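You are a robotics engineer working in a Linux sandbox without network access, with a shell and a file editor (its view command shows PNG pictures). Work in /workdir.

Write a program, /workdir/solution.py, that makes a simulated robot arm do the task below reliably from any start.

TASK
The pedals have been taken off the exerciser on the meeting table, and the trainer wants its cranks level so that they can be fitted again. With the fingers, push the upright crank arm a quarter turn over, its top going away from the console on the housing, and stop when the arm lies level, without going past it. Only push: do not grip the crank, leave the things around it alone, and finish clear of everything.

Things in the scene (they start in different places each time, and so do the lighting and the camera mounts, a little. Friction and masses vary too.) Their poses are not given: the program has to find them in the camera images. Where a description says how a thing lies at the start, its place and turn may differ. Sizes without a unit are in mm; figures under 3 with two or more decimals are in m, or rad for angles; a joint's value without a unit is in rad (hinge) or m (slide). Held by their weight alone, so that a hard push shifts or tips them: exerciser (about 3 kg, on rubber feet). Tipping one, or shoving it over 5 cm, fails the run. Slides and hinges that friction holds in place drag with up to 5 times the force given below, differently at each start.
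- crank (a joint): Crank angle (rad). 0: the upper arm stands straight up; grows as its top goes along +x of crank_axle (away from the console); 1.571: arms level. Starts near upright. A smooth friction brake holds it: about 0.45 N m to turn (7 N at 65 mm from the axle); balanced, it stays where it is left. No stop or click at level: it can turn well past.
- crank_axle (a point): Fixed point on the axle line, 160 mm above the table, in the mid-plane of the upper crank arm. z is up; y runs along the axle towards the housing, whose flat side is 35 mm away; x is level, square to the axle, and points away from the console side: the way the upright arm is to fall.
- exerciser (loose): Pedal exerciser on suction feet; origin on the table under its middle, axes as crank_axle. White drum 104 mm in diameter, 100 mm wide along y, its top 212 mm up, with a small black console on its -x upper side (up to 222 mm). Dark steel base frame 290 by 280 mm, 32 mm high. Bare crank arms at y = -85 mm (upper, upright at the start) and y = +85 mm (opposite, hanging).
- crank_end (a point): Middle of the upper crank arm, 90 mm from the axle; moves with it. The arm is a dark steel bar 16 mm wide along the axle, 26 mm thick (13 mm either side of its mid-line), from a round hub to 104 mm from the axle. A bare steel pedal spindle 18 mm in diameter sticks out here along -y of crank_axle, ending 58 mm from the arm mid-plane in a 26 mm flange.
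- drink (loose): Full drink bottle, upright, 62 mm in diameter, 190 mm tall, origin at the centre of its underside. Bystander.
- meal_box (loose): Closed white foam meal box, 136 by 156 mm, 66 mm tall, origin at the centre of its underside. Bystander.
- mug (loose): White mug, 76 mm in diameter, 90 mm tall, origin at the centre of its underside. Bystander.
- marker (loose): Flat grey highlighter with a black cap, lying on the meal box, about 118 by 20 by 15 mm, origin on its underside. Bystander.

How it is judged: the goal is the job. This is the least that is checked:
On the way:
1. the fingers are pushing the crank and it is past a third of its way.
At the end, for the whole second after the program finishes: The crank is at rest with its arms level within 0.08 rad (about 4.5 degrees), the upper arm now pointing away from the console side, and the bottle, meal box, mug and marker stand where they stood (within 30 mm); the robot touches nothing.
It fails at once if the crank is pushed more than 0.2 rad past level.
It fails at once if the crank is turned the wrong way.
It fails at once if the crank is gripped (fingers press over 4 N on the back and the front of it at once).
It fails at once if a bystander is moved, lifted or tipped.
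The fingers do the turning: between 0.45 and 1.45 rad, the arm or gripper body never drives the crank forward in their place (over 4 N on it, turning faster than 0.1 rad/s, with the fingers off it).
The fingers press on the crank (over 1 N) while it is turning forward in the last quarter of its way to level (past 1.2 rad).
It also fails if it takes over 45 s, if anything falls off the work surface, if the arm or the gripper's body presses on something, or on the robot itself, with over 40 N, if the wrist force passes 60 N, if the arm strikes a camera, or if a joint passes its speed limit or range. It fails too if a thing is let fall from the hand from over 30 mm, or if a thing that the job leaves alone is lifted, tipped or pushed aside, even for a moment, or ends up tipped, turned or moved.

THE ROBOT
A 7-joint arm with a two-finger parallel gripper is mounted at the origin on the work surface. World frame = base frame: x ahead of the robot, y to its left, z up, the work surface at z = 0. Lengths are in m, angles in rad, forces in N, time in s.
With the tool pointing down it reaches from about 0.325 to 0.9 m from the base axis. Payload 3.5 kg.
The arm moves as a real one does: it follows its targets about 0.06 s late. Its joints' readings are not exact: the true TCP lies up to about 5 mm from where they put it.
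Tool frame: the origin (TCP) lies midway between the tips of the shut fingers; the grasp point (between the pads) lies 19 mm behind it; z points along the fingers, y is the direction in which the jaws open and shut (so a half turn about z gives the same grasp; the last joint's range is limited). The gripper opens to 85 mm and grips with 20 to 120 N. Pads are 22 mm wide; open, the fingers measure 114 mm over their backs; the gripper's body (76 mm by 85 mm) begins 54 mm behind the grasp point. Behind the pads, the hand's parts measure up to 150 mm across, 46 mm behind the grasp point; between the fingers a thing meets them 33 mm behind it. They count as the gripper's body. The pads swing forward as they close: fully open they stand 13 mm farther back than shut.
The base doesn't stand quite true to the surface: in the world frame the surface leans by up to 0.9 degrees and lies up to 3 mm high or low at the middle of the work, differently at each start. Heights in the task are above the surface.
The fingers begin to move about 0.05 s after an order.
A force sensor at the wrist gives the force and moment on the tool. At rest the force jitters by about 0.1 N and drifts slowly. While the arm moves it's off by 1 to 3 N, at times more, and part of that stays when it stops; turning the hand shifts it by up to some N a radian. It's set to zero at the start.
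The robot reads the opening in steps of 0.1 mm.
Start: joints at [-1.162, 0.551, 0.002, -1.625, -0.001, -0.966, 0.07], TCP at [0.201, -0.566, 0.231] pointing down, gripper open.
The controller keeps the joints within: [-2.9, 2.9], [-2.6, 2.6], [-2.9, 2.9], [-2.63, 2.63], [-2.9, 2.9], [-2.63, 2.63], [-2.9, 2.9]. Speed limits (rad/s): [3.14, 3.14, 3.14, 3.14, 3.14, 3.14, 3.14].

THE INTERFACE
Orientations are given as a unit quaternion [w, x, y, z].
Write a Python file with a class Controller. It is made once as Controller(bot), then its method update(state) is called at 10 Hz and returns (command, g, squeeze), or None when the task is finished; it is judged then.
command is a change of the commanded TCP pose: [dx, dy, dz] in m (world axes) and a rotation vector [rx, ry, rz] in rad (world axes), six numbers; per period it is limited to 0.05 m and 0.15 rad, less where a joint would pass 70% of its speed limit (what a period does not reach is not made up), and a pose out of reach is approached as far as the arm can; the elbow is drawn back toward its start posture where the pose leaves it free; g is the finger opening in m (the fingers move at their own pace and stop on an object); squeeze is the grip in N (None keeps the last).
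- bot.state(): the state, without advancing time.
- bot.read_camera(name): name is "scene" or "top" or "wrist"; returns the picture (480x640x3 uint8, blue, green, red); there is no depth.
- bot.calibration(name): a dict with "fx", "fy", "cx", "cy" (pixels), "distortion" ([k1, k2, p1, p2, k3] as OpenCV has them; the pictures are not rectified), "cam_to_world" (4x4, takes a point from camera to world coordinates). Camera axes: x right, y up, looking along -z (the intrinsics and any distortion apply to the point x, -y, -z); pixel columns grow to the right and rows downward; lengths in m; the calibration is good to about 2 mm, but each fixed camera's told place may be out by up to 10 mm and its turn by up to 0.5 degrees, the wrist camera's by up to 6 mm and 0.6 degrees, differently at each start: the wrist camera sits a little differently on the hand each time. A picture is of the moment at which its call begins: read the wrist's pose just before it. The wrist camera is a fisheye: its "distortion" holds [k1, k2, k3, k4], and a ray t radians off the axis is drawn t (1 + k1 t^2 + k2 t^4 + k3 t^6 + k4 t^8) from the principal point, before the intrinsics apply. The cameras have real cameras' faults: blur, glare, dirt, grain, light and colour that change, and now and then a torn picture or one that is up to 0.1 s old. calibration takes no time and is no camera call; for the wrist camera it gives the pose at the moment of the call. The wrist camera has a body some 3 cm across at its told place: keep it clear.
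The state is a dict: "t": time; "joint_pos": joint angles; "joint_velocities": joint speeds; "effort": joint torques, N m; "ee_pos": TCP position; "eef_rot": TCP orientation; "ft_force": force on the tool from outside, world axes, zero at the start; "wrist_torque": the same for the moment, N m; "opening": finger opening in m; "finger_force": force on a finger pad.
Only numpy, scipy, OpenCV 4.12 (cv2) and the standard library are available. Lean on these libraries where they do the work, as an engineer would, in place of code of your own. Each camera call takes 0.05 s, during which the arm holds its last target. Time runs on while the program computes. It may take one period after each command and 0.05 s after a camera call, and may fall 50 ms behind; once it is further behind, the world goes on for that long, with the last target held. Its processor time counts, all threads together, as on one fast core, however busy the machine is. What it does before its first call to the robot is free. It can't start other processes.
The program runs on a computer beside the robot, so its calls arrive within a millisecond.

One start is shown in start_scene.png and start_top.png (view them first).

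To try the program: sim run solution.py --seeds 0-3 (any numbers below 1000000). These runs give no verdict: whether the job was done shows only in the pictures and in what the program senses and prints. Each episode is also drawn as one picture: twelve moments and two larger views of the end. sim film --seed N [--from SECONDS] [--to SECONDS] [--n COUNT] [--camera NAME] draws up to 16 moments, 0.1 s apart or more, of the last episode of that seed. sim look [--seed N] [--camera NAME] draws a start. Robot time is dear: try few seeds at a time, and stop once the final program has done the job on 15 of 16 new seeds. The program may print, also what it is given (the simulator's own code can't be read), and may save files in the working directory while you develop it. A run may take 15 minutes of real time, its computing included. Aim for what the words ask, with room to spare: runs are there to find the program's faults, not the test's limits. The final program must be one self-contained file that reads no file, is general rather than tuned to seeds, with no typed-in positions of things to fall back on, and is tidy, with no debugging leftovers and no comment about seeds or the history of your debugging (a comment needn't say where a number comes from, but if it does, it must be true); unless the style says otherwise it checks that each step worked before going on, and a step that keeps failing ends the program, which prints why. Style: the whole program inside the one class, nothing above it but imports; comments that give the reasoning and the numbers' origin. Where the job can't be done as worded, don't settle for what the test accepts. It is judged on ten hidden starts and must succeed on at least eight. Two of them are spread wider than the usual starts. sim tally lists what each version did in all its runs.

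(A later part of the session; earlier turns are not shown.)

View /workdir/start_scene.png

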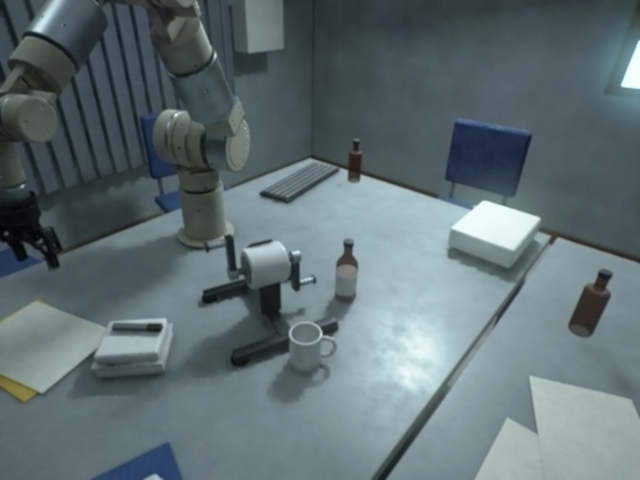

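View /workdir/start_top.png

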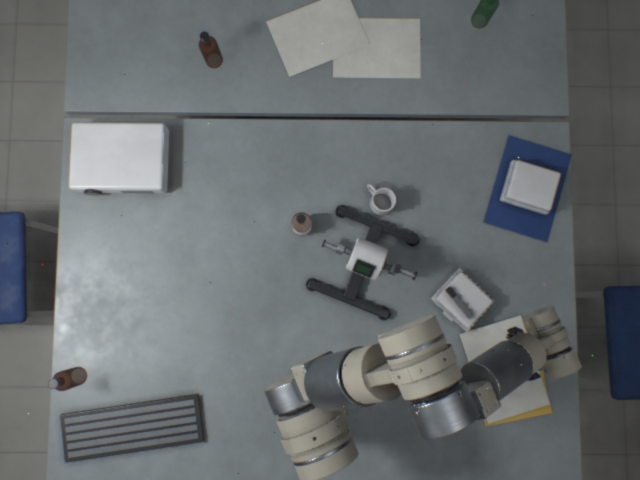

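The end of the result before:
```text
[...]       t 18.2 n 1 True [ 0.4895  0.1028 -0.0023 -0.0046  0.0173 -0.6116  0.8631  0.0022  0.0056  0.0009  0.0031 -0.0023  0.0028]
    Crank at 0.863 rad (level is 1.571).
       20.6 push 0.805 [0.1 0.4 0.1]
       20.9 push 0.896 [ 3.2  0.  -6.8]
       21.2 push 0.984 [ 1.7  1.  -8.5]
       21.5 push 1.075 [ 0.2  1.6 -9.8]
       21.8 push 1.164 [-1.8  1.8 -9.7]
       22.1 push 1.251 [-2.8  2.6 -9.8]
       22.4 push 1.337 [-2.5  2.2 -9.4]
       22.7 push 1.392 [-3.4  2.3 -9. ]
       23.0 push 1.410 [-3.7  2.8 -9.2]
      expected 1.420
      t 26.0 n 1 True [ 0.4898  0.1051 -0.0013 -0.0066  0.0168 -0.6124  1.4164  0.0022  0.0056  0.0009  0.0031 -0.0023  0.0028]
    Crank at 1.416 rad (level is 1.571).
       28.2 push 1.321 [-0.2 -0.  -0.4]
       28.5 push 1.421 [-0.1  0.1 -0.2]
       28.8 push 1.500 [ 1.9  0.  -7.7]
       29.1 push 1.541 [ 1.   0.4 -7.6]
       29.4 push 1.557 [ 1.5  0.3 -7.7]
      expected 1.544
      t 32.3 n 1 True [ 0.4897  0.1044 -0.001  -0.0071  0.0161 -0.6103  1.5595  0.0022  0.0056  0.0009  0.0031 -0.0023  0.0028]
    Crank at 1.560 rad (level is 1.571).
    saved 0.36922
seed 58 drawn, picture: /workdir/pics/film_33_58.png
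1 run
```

```bash
cd /workdir; sim run solution.py --seeds 3,4,25,73,6001-6004 | grep -v -e drawn -e printed
```

```text
seed 3: ran (35.58 s, 0.78 s of it while the program computed)
  peaks (forces smoothed over 0.04 s; joint_speed as a share of its limit): {'wrist_N': 38.08, 'joint_speed': 0.42}
    Crank at -0.238 rad at the start.
    Crank at 0.825 rad (level is 1.571).
    Crank at 1.397 rad (level is 1.571).
    Crank at 1.553 rad (level is 1.571).
seed 4: ran (35.43 s, 0.88 s of it while the program computed)
  peaks (forces smoothed over 0.04 s; joint_speed as a share of its limit): {'wrist_N': 27.12, 'joint_speed': 0.41}
    Crank at 0.062 rad at the start.
    Crank at 0.900 rad (level is 1.571).
    Crank at 1.470 rad (level is 1.571).
    Crank at 1.562 rad (level is 1.571).
seed 25: ran (34.88 s, 0.88 s of it while the program computed)
  peaks (forces smoothed over 0.04 s; joint_speed as a share of its limit): {'wrist_N': 33.94, 'joint_speed': 0.41}
    Crank at -0.294 rad at the start.
    Crank at 0.865 rad (level is 1.571).
    Crank at 1.416 rad (level is 1.571).
    Crank at 1.557 rad (level is 1.571).
seed 73: ran (35.01 s, 0.81 s of it while the program computed)
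  peaks (forces smoothed over 0.04 s; joint_speed as a share of its limit): {'wrist_N': 36.22, 'joint_speed': 0.4}
    Crank at -0.161 rad at the start.
    Crank at 0.860 rad (level is 1.571).
    Crank at 1.422 rad (level is 1.571).
    Crank at 1.554 rad (level is 1.571).
seed 6001: ran (35.26 s, 0.96 s of it while the program computed)
  peaks (forces smoothed over 0.04 s; joint_speed as a share of its limit): {'wrist_N': 22.54, 'joint_speed': 0.41}
    Crank at 0.103 rad at the start.
    Crank at 0.864 rad (level is 1.571).
    Crank at 1.438 rad (level is 1.571).
    Crank at 1.555 rad (level is 1.571).
seed 6002: ran (34.13 s, 0.73 s of it while the program computed)
  peaks (forces smoothed over 0.04 s; joint_speed as a share of its limit): {'wrist_N': 22.96, 'joint_speed': 0.39}
    Crank at 0.192 rad at the start.
    Crank at 0.878 rad (level is 1.571).
    Crank at 1.418 rad (level is 1.571).
    Crank at 1.556 rad (level is 1.571).
seed 6003: ran (34.97 s, 0.67 s of it while the program computed)
  peaks (forces smoothed over 0.04 s; joint_speed as a share of its limit): {'wrist_N': 22.2, 'joint_speed': 0.4}
    Crank at 0.255 rad at the start.
    Crank at 0.850 rad (level is 1.571).
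    Crank at 1.398 rad (level is 1.571).
    Crank at 1.556 rad (level is 1.571).
seed 6004: ran (35.78 s, 0.72 s of it while the program computed)
  peaks (forces smoothed over 0.04 s; joint_speed as a share of its limit): {'wrist_N': 36.8, 'joint_speed': 0.41}
    Crank at -0.236 rad at the start.
    Crank at 0.840 rad (level is 1.571).
    Crank at 1.367 rad (level is 1.571).
    Crank at 1.545 rad (level is 1.571).
8 run
```

```bash
cd /workdir; sim run solution.py --seeds 6005-6012 | grep -v -e drawn -e printed; sim tally solution.py | tail -3; python3 -c "
import cv2,numpy as np,glob,os
T=[]
for i in [3,4,25,73,*range(6001,6013)]:
    I=cv2.imread(max(glob.glob(f'pics/film_*_{i}.png'),key=os.path.getmtime))
    a,b=I[40:200,50:250],I[490:650,950:1150]
    T.append(np.hstack([np.vstack([a,b]),cv2.resize(I[770:980,80:290],(300,320),interpolation=cv2.INTER_CUBIC)]))
cv2.imwrite('m.png',np.vstack([np.hstack(T[i:i+4]) for i in range(0,16,4)]))"
```

View /workdir/m.png

```bash
cd /workdir; sed -n 1,290p solution.py; grep -n -i -E "seed|debug|open\(|pickle" solution.py
```

```text
seed 6005: ran (34.51 s, 1.01 s of it while the program computed)
  peaks (forces smoothed over 0.04 s; joint_speed as a share of its limit): {'wrist_N': 20.99, 'joint_speed': 0.38}
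    Crank at 0.207 rad at the start.
    Crank at 0.859 rad (level is 1.571).
    Crank at 1.443 rad (level is 1.571).
    Crank at 1.550 rad (level is 1.571).
seed 6006: ran (36.38 s, 0.88 s of it while the program computed)
  peaks (forces smoothed over 0.04 s; joint_speed as a share of its limit): {'wrist_N': 30.12, 'joint_speed': 0.38}
    Crank at -0.228 rad at the start.
    Crank at 0.864 rad (level is 1.571).
    Crank at 1.405 rad (level is 1.571).
    Crank at 1.551 rad (level is 1.571).
seed 6007: ran (35.85 s, 0.95 s of it while the program computed)
  peaks (forces smoothed over 0.04 s; joint_speed as a share of its limit): {'wrist_N': 33.04, 'joint_speed': 0.42}
    Crank at -0.072 rad at the start.
    Crank at 0.815 rad (level is 1.571).
    Crank at 1.402 rad (level is 1.571).
    Crank at 1.555 rad (level is 1.571).
seed 6008: ran (35.22 s, 0.72 s of it while the program computed)
  peaks (forces smoothed over 0.04 s; joint_speed as a share of its limit): {'wrist_N': 27.08, 'joint_speed': 0.41}
    Crank at 0.020 rad at the start.
    Crank at 0.843 rad (level is 1.571).
    Crank at 1.440 rad (level is 1.571).
    Crank at 1.553 rad (level is 1.571).
seed 6009: ran (34.6 s, 0.9 s of it while the program computed)
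  peaks (forces smoothed over 0.04 s; joint_speed as a share of its limit): {'wrist_N': 19.95, 'joint_speed': 0.4}
    Crank at 0.259 rad at the start.
    Crank at 0.879 rad (level is 1.571).
    Crank at 1.408 rad (level is 1.571).
    Crank at 1.558 rad (level is 1.571).
seed 6010: ran (35.63 s, 0.82 s of it while the program computed)
  peaks (forces smoothed over 0.04 s; joint_speed as a share of its limit): {'wrist_N': 30.99, 'joint_speed': 0.39}
    Crank at -0.086 rad at the start.
    Crank at 0.856 rad (level is 1.571).
    Crank at 1.439 rad (level is 1.571).
    Crank at 1.554 rad (level is 1.571).
seed 6011: ran (35.68 s, 0.88 s of it while the program computed)
  peaks (forces smoothed over 0.04 s; joint_speed as a share of its limit): {'wrist_N': 26.57, 'joint_speed': 0.41}
    Crank at 0.029 rad at the start.
    Crank at 0.854 rad (level is 1.571).
    Crank at 1.426 rad (level is 1.571).
    Crank at 1.558 rad (level is 1.571).
seed 6012: ran (35.18 s, 0.88 s of it while the program computed)
  peaks (forces smoothed over 0.04 s; joint_speed as a share of its limit): {'wrist_N': 26.72, 'joint_speed': 0.39}
    Crank at -0.032 rad at the start.
    Crank at 0.851 rad (level is 1.571).
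    Crank at 1.431 rad (level is 1.571).
    Crank at 1.551 rad (level is 1.571).
8 run
version 9, dev/logged.py: 1 runs, on seeds 5008; peak wrist force 36 N, highest fall 0 mm, largest shift of a thing to be left alone 0 mm
version 10, dev/logged.py: 1 runs, on seeds 58; peak wrist force 21 N, highest fall 0 mm, largest shift of a thing to be left alone 0 mm
version 11, solution.py as it stands: 16 runs, on seeds 3-4,25,73,6001-6012; peak wrist force 38 N, highest fall 0 mm, largest shift of a thing to be left alone 0 mm
```

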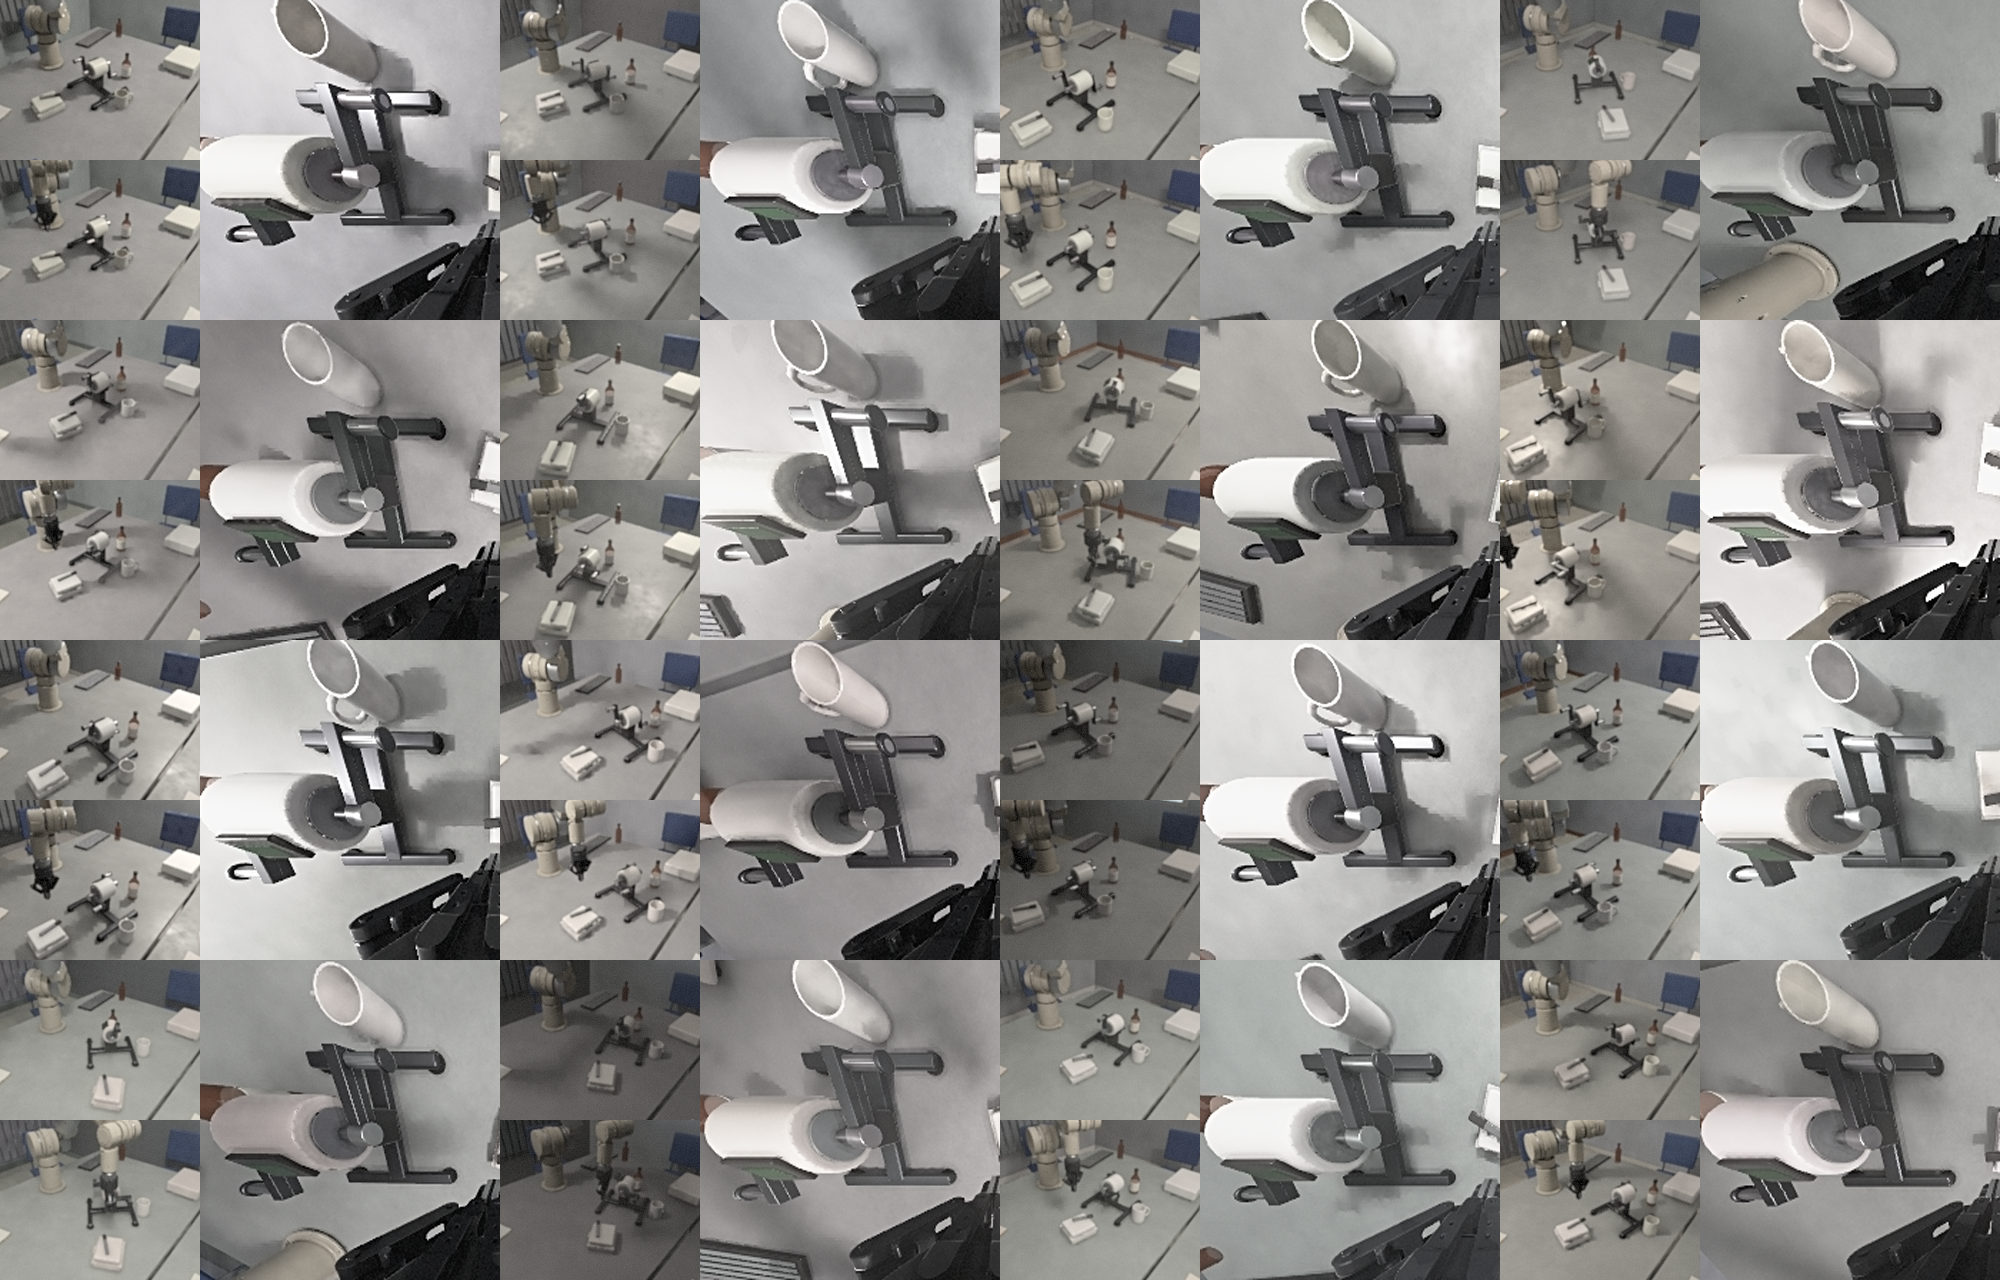

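```text
import cv2
import numpy as np
from scipy.optimize import least_squares
from scipy.spatial.transform import Rotation


class Controller:
    """Pushes the upright crank of a pedal exerciser over until it lies level.

    1. The top camera finds the exerciser roughly (its calibration may be 30 mm out at the table).
    2. An outline model is fitted to three wrist pictures. That gives the exerciser's pose, the
       crank angle and the error in the wrist camera's mounting.
    3. The shut fingertips press on the arm's top end and carry it half way over. Pressing down
       keeps the exerciser from sliding while the push is still mostly level.
    4. They move to the back of the arm and push it down to a little short of level.
    5. The crank may not be turned back, so its angle is measured from the side, the rest is pushed
       with that correction, and the result is measured again.

    The hand points down throughout. Shut and touching one face at a time, it cannot grip the arm.
    Points are in the exerciser's frame unless they are called world: origin on the table under the
    drum, x the way the arm falls, y along the axle towards the housing, z up.
    """

    class Failed(Exception):
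        """A step that did not work; the text says why."""

    DT = 0.1                # control period
    TIME_LIMIT = 45.0

    # From the task's description.
    LEVEL = np.pi / 2
    AXLE_Z = 0.160
    ARM_Y = -0.085
    ARM_HALF = 0.013        # from the arm's mid-line to the face that is pushed
    ARM_END = 0.104
    PAD_HALF = 0.011        # from the TCP to the fingertips' leading edge

    HIGH_Z = 0.305          # fingertips 40 mm above the upright arm
    LOW_Z = 0.230           # fingertips 40 mm above the bottle, the tallest bystander
    VIEW_RADII = 0.35, 0.82  # viewpoints stay well inside the reach of 0.325 to 0.9

    HALF_WAY = 0.85             # from here a push on the arm's back points more down than along
    FIRST_GOAL = LEVEL - 0.15   # still short of level if the fit is 10 mm out in height
    FINAL_GOAL = LEVEL - 0.025  # errors should fall on the near side of level
    TOLERANCE = 0.045           # of the 0.08 allowed; the rest is for the measurement's error
    FORCE_LIMIT = 52.0          # the stiffest brake needs about 48 N in all; the wrist may take 60

    # The fit is one vector: exerciser place (3), its roll, pitch and yaw, the crank angle, and the
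    # wrist camera's shift (3) and turn (3) from where it is told to be.
    PLACE, TURN, YAW, CRANK = slice(0, 3), slice(3, 6), 5, 6
    CAM_SHIFT, CAM_TURN = slice(7, 10), slice(10, 13)
    # Prior standard deviations: about a third of the task's bounds on height (the table's and the
    # TCP's together), table lean and camera mounting; wide open for x, y, yaw and crank angle.
    SPREAD = np.r_[0.05, 0.05, 0.003, 0.005, 0.005, 0.2, 0.5, [0.002] * 3, [0.004] * 3]

    CELL = 0.005            # grid of the top camera's search, under two of its pixels

    def __init__(self, bot):
        cv2.setNumThreads(1)    # all threads' time counts, so more of them gain nothing
        self.edges, self.planes, self.first_planes = self.build_model()
        self.yaws = np.radians(np.arange(-180, 180, 6))
        self.templates = [self.top_templates(yaw) for yaw in self.yaws]
        self.bot = bot
        self.state = None
        self.free_force = None
        self.fit = None
        self.shoved = False     # once the exerciser has slid, another try would only shove it on
        self.script = self.run()

    def update(self, state):
        self.state = state
        command = next(self.script, None)
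        # The fingers stay shut, firmly enough to act as one stiff tip.
        return None if command is None else (command, 0.0, 60.0)

    # ---------------------------------------------------------------- the job
    # Steps are generators that yield one command per period.

    def run(self):
        guesses = self.find_from_above()
        for _ in range(3):
            try:
                yield from self.rise()
                yield from self.survey(guesses)
                if self.fit[self.CRANK] < self.HALF_WAY - 0.2:
                    yield from self.tip_over()
                yield from self.level_crank()
                return
            except self.Failed as why:
                print(f"Step failed: {why}.")
            # A new survey and a short push, up to 9 s each, have to fit into the time left.
            if self.state["t"] + 18 > self.TIME_LIMIT or self.shoved:
                break
        print("Giving up: the crank could not be brought level.")
        yield from self.glide([0, 0, 0.06], 8)

    def survey(self, guesses):
        """Fits the model to three wrist views, starting from the first guess that proves right."""
        for guess in guesses:
            self.fit = guess.copy()
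            # The camera is 76 mm ahead of the TCP, so this puts it about over the drum.
            bearing = np.arctan2(guess[1], guess[0])
            outward = np.array([np.cos(bearing), np.sin(bearing), 0])
            yield from self.move_to(self.within_reach(guess[self.PLACE] - 0.09 * outward + [0, 0, 0.36]), bearing)
            views = [self.wrist_view()]
            self.recognise(views[0])
            if self.refine(views, self.SPREAD):
                break
        else:
            raise self.Failed("the wrist camera does not find the exerciser")

        # A quarter turn of the hand tells the camera's offset from the exerciser's place. It is
        # made towards the middle of the last joint's range.
        side = -1 if np.sin(self.fit[self.YAW] - bearing) > 0 else 1
        views.append((yield from self.look([0, -0.065 - 0.1 * side, self.HIGH_Z], side * np.pi / 2)))
        # The last view is from the posture of the push, so that it shares its joint errors.
        views.append((yield from self.look([-0.08, self.ARM_Y, self.HIGH_Z])))
        if not self.refine(views, self.SPREAD):
            raise self.Failed("the wrist views of the exerciser do not agree")

    def tip_over(self):
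        print(f"Crank at {self.fit[self.CRANK]:.3f} rad at the start.")
        if self.state["t"] + 13 > self.TIME_LIMIT:      # this step takes about 11 s
            raise self.Failed("there is no time left to turn the crank")
        yield from self.carry(self.fit[self.CRANK], self.HALF_WAY)
        yield from self.measure(self.HALF_WAY, [[-0.05, self.ARM_Y, self.HIGH_Z]])
        if self.fit[self.CRANK] < self.HALF_WAY - 0.2:
            raise self.Failed("the crank did not follow the fingers")

    def level_crank(self):
        slack = 0.0     # the crank's angle as seen, less its angle by the fingers' position
        while True:
            angle = self.fit[self.CRANK]
            print(f"Crank at {angle:.3f} rad (level is {self.LEVEL:.3f}).")
            if angle > self.LEVEL + self.TOLERANCE:
                print("Stopping: the crank is past level and may not be turned back.")
                return
            if angle > self.LEVEL - self.TOLERANCE:
                return
            # A push runs at 0.3 rad/s; its approach, slow end and check take up to 7.5 s more.
            spare = self.TIME_LIMIT - self.state["t"] - (self.LEVEL - angle) / 0.3
            if spare < 7.5:
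                raise self.Failed("the crank is still short of level and time is running out")
            # A long push is split in two if there is time for both.
            goal = self.FIRST_GOAL if angle < self.LEVEL - 0.3 and spare > 15 else self.FINAL_GOAL
            end = yield from self.push(angle - slack, goal - slack)
            expected = self.angle_at(end) + slack
            # From low down at the side, the arm's height shows best.
            yield from self.measure(expected, [[-0.04, -0.29, self.LOW_Z], [-0.02, -0.22, self.LOW_Z]])
            # The survey is good to a few mm, 0.05 rad at the fingers. A larger surprise is more
            # likely a slip or a bad picture, and is only partly made up, lest the crank overshoot.
            surprise = np.clip(self.fit[self.CRANK] - expected, -0.05, 0.12)
            slack = expected + surprise - self.angle_at(end)

    def measure(self, expected, viewpoints):
        """Updates the crank angle, and the exerciser's pose in case it has crept."""
        # A further viewpoint, with another background and other glints, is used only if the result
        # so far is unclear or surprising.
        views, before = [], self.fit.copy()
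        spread = self.SPREAD.copy()
        spread[self.CAM_SHIFT] = spread[self.CAM_TURN] = 1e-5    # known from the survey
        for point in viewpoints:
            views.append((yield from self.look(point)))
            self.fit = before.copy()
            self.fit[self.CRANK] = expected
            self.search_place(views[-1], np.linspace(-0.08, 0.08, 5), 0.021)
            self.refine(views, spread, before, with_crank=False)
            self.search_crank(views, expected + np.arange(-0.3, 0.2, 0.015))
            clear = self.refine(views, spread, before, reaches=(3, 2, 2))
            if clear and abs(self.fit[self.CRANK] - expected) < 0.035:     # 3 mm at the fingers
                return
        if not clear:
            raise self.Failed("the crank is not seen where it was pushed to")

    # ---------------------------------------------------------------- pushing

    def on_arm(self, angle, out, ahead):
        """The point of the arm that is `out` from the axle and `ahead` of its mid-line."""
        s, c = np.sin(angle), np.cos(angle)
        return np.array([out * s + ahead * c, self.ARM_Y, self.AXLE_Z + out * c - ahead * s])

    def tip_on_end(self, angle):
        """The TCP that rests the fingertips on the arm's end, and the direction they press in.

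        They sit on its front corner, where pressing down works least against the turn. Past
        upright the contact passes to their own rear edge, 10 mm in from that corner.
        """
        ahead = self.ARM_HALF if angle < 0 else self.ARM_HALF - 0.010
        tip = self.on_arm(angle, self.ARM_END, ahead) + [0.001 if angle < 0 else self.PAD_HALF, 0, 0]
        lean = max(angle, 0)
        return tip, -np.array([np.sin(lean), 0, np.cos(lean)])

    def tip_on_back(self, angle):
        """The TCP that puts the fingertips' leading edge on the arm's back."""
        # Far out needs the least force; 96 mm leaves 8 mm to the end. Working inwards makes the
        # pads' friction point down as well.
        lever = np.interp(angle, [0.7, 1.2], [0.096, 0.091])
        return self.on_arm(angle, lever, -self.ARM_HALF) - [self.PAD_HALF, 0, 0]

    def angle_at(self, world_tcp):
        """The crank angle at which the arm's back touches the fingertips: tip_on_back in reverse."""
        x, _, z = self.from_world(world_tcp) + [self.PAD_HALF, 0, -self.AXLE_Z]
        return np.arctan2(x, z) + np.arcsin(self.ARM_HALF / np.hypot(x, z))

    def come_down(self, tip, height):
        """Lowers the fingertips from `height` to `tip`, and takes the free force reading there."""
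        yield from self.move_to(self.to_world([tip[0], tip[1], height]), self.fit[self.YAW], settle=False)
        yield from self.move_to(self.to_world(tip), self.fit[self.YAW], speed=0.12, guarded=True)
        self.free_force = self.state["ft_force"].copy()     # the offset changes with the hand's turn

    def force(self):
        """The force that the fingers put on the crank."""
        return self.frame().inv().apply(self.free_force - self.state["ft_force"])

    def carry(self, start, goal):
        """Presses on the arm's end, carries it from `start` to `goal` by friction, and lifts off.

        A plain level push of 11 N on a steep arm can slide the exerciser on its feet, and 15 N
        tips it (3 kg, feet 130 mm from its middle, pushed 260 mm up). With 30 N pressing down
        first, statics says that it needs only about half the friction under its feet.
        """
        angle, depth, checked = start, -0.010, False    # start 10 mm off, twice the likely error
        rest, inward = self.tip_on_end(angle)
        tip = rest + depth * inward
        yield from self.come_down(tip, self.HIGH_Z)

        deadline = self.state["t"] + (goal - start) / 0.3 + 4   # 4 s over, to press and to look
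        problem = None
        while angle < goal and not problem:
            force = self.force()
            press = force @ inward
            drag = force @ [-inward[2], 0, inward[0]]
            # The pads' friction measures about 1; they are asked for two thirds of it. Past
            # upright the arm's own slope helps to hold the exerciser, and less pressure will do.
            wanted = np.clip(1.5 * drag, np.interp(angle, [0, 0.4], [30, 20]), 38)
            # The robot is about 7 N/mm stiff, so this closes a quarter of the gap each period.
            depth += np.clip(3.5e-5 * (wanted - press), -0.001, 0.001)
            # Creep forward while the pressure builds, lest it turn the crank back; then 0.3 rad/s.
            angle += np.interp(press / wanted, [0.1, 0.65, 0.85], [0, 0.005, 0.03])
            rest, inward = self.tip_on_end(angle)
            step = rest + depth * inward - tip
            tip += step
            yield np.r_[self.frame().apply(step), 0, 0, 0]

            if np.linalg.norm(force) > self.FORCE_LIMIT or self.state["t"] > deadline:
                problem = "the crank does not give way"
            elif depth > 0.016:     # 5 mm of give in the robot and twice the likely error
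                problem = "the fingers are off the end of the arm"
            elif not checked and angle > start + 0.17:
                # The force cannot tell a turning crank from a sliding exerciser, but the camera
                # can: the fingers have gone 15 mm by now, and it should not have gone along.
                checked = True
                yield from [np.zeros(6)] * 2
                self.shoved = self.shift_seen() > 0.010
                if self.shoved:
                    problem = "the exerciser slides instead of the crank turning"

        yield from self.glide(self.frame().apply(-0.025 * inward), 4)
        if problem:
            raise self.Failed(problem)
        yield from self.rise(self.HIGH_Z - 0.02)

    def shift_seen(self):
        """How far the exerciser has moved along x since it was last fitted."""
        before = self.fit
        self.search_place(self.wrist_view(), [-0.04, 0, 0.04, 0.08], 0.021)
        shift = self.frame().inv().apply(self.fit[self.PLACE] - before[self.PLACE])[0]
        # A turn about z moves the crank's side of the exerciser too.
        shift -= (self.fit[self.YAW] - before[self.YAW]) * self.ARM_Y
        self.fit = before
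        return shift

    def push(self, start, goal):
        """Pushes the arm's back from `start` to `goal`, lifts off, and returns the last world TCP."""
        # Come down from 40 mm over the arm's end to 0.1 rad, 9 mm, behind the arm.
        angle = start - 0.1
        tip = self.tip_on_back(angle)
        yield from self.come_down(tip, max(self.LOW_Z, self.on_arm(start, self.ARM_END, 0)[2] + 0.04))

        # The robot yields some 3 mm under the load, so the measured position decides when to stop.
        touched, problem = False, None
        while (reached := self.angle_at(self.state["ee_pos"])) < goal - 0.003 and not problem:
            # 0.3 rad/s, slowing to 0.05 rad/s, at which 0.15 s of lag is under 0.01 rad.
            angle += np.clip(0.25 * (goal - reached), 0.005, 0.03)
            step = self.tip_on_back(angle) - tip
            tip += step
            yield np.r_[self.frame().apply(step), 0, 0, 0]

            force = self.force()
            touched |= force @ [np.cos(reached), 0, -np.sin(reached)] > 2.5     # half the lightest brake
```

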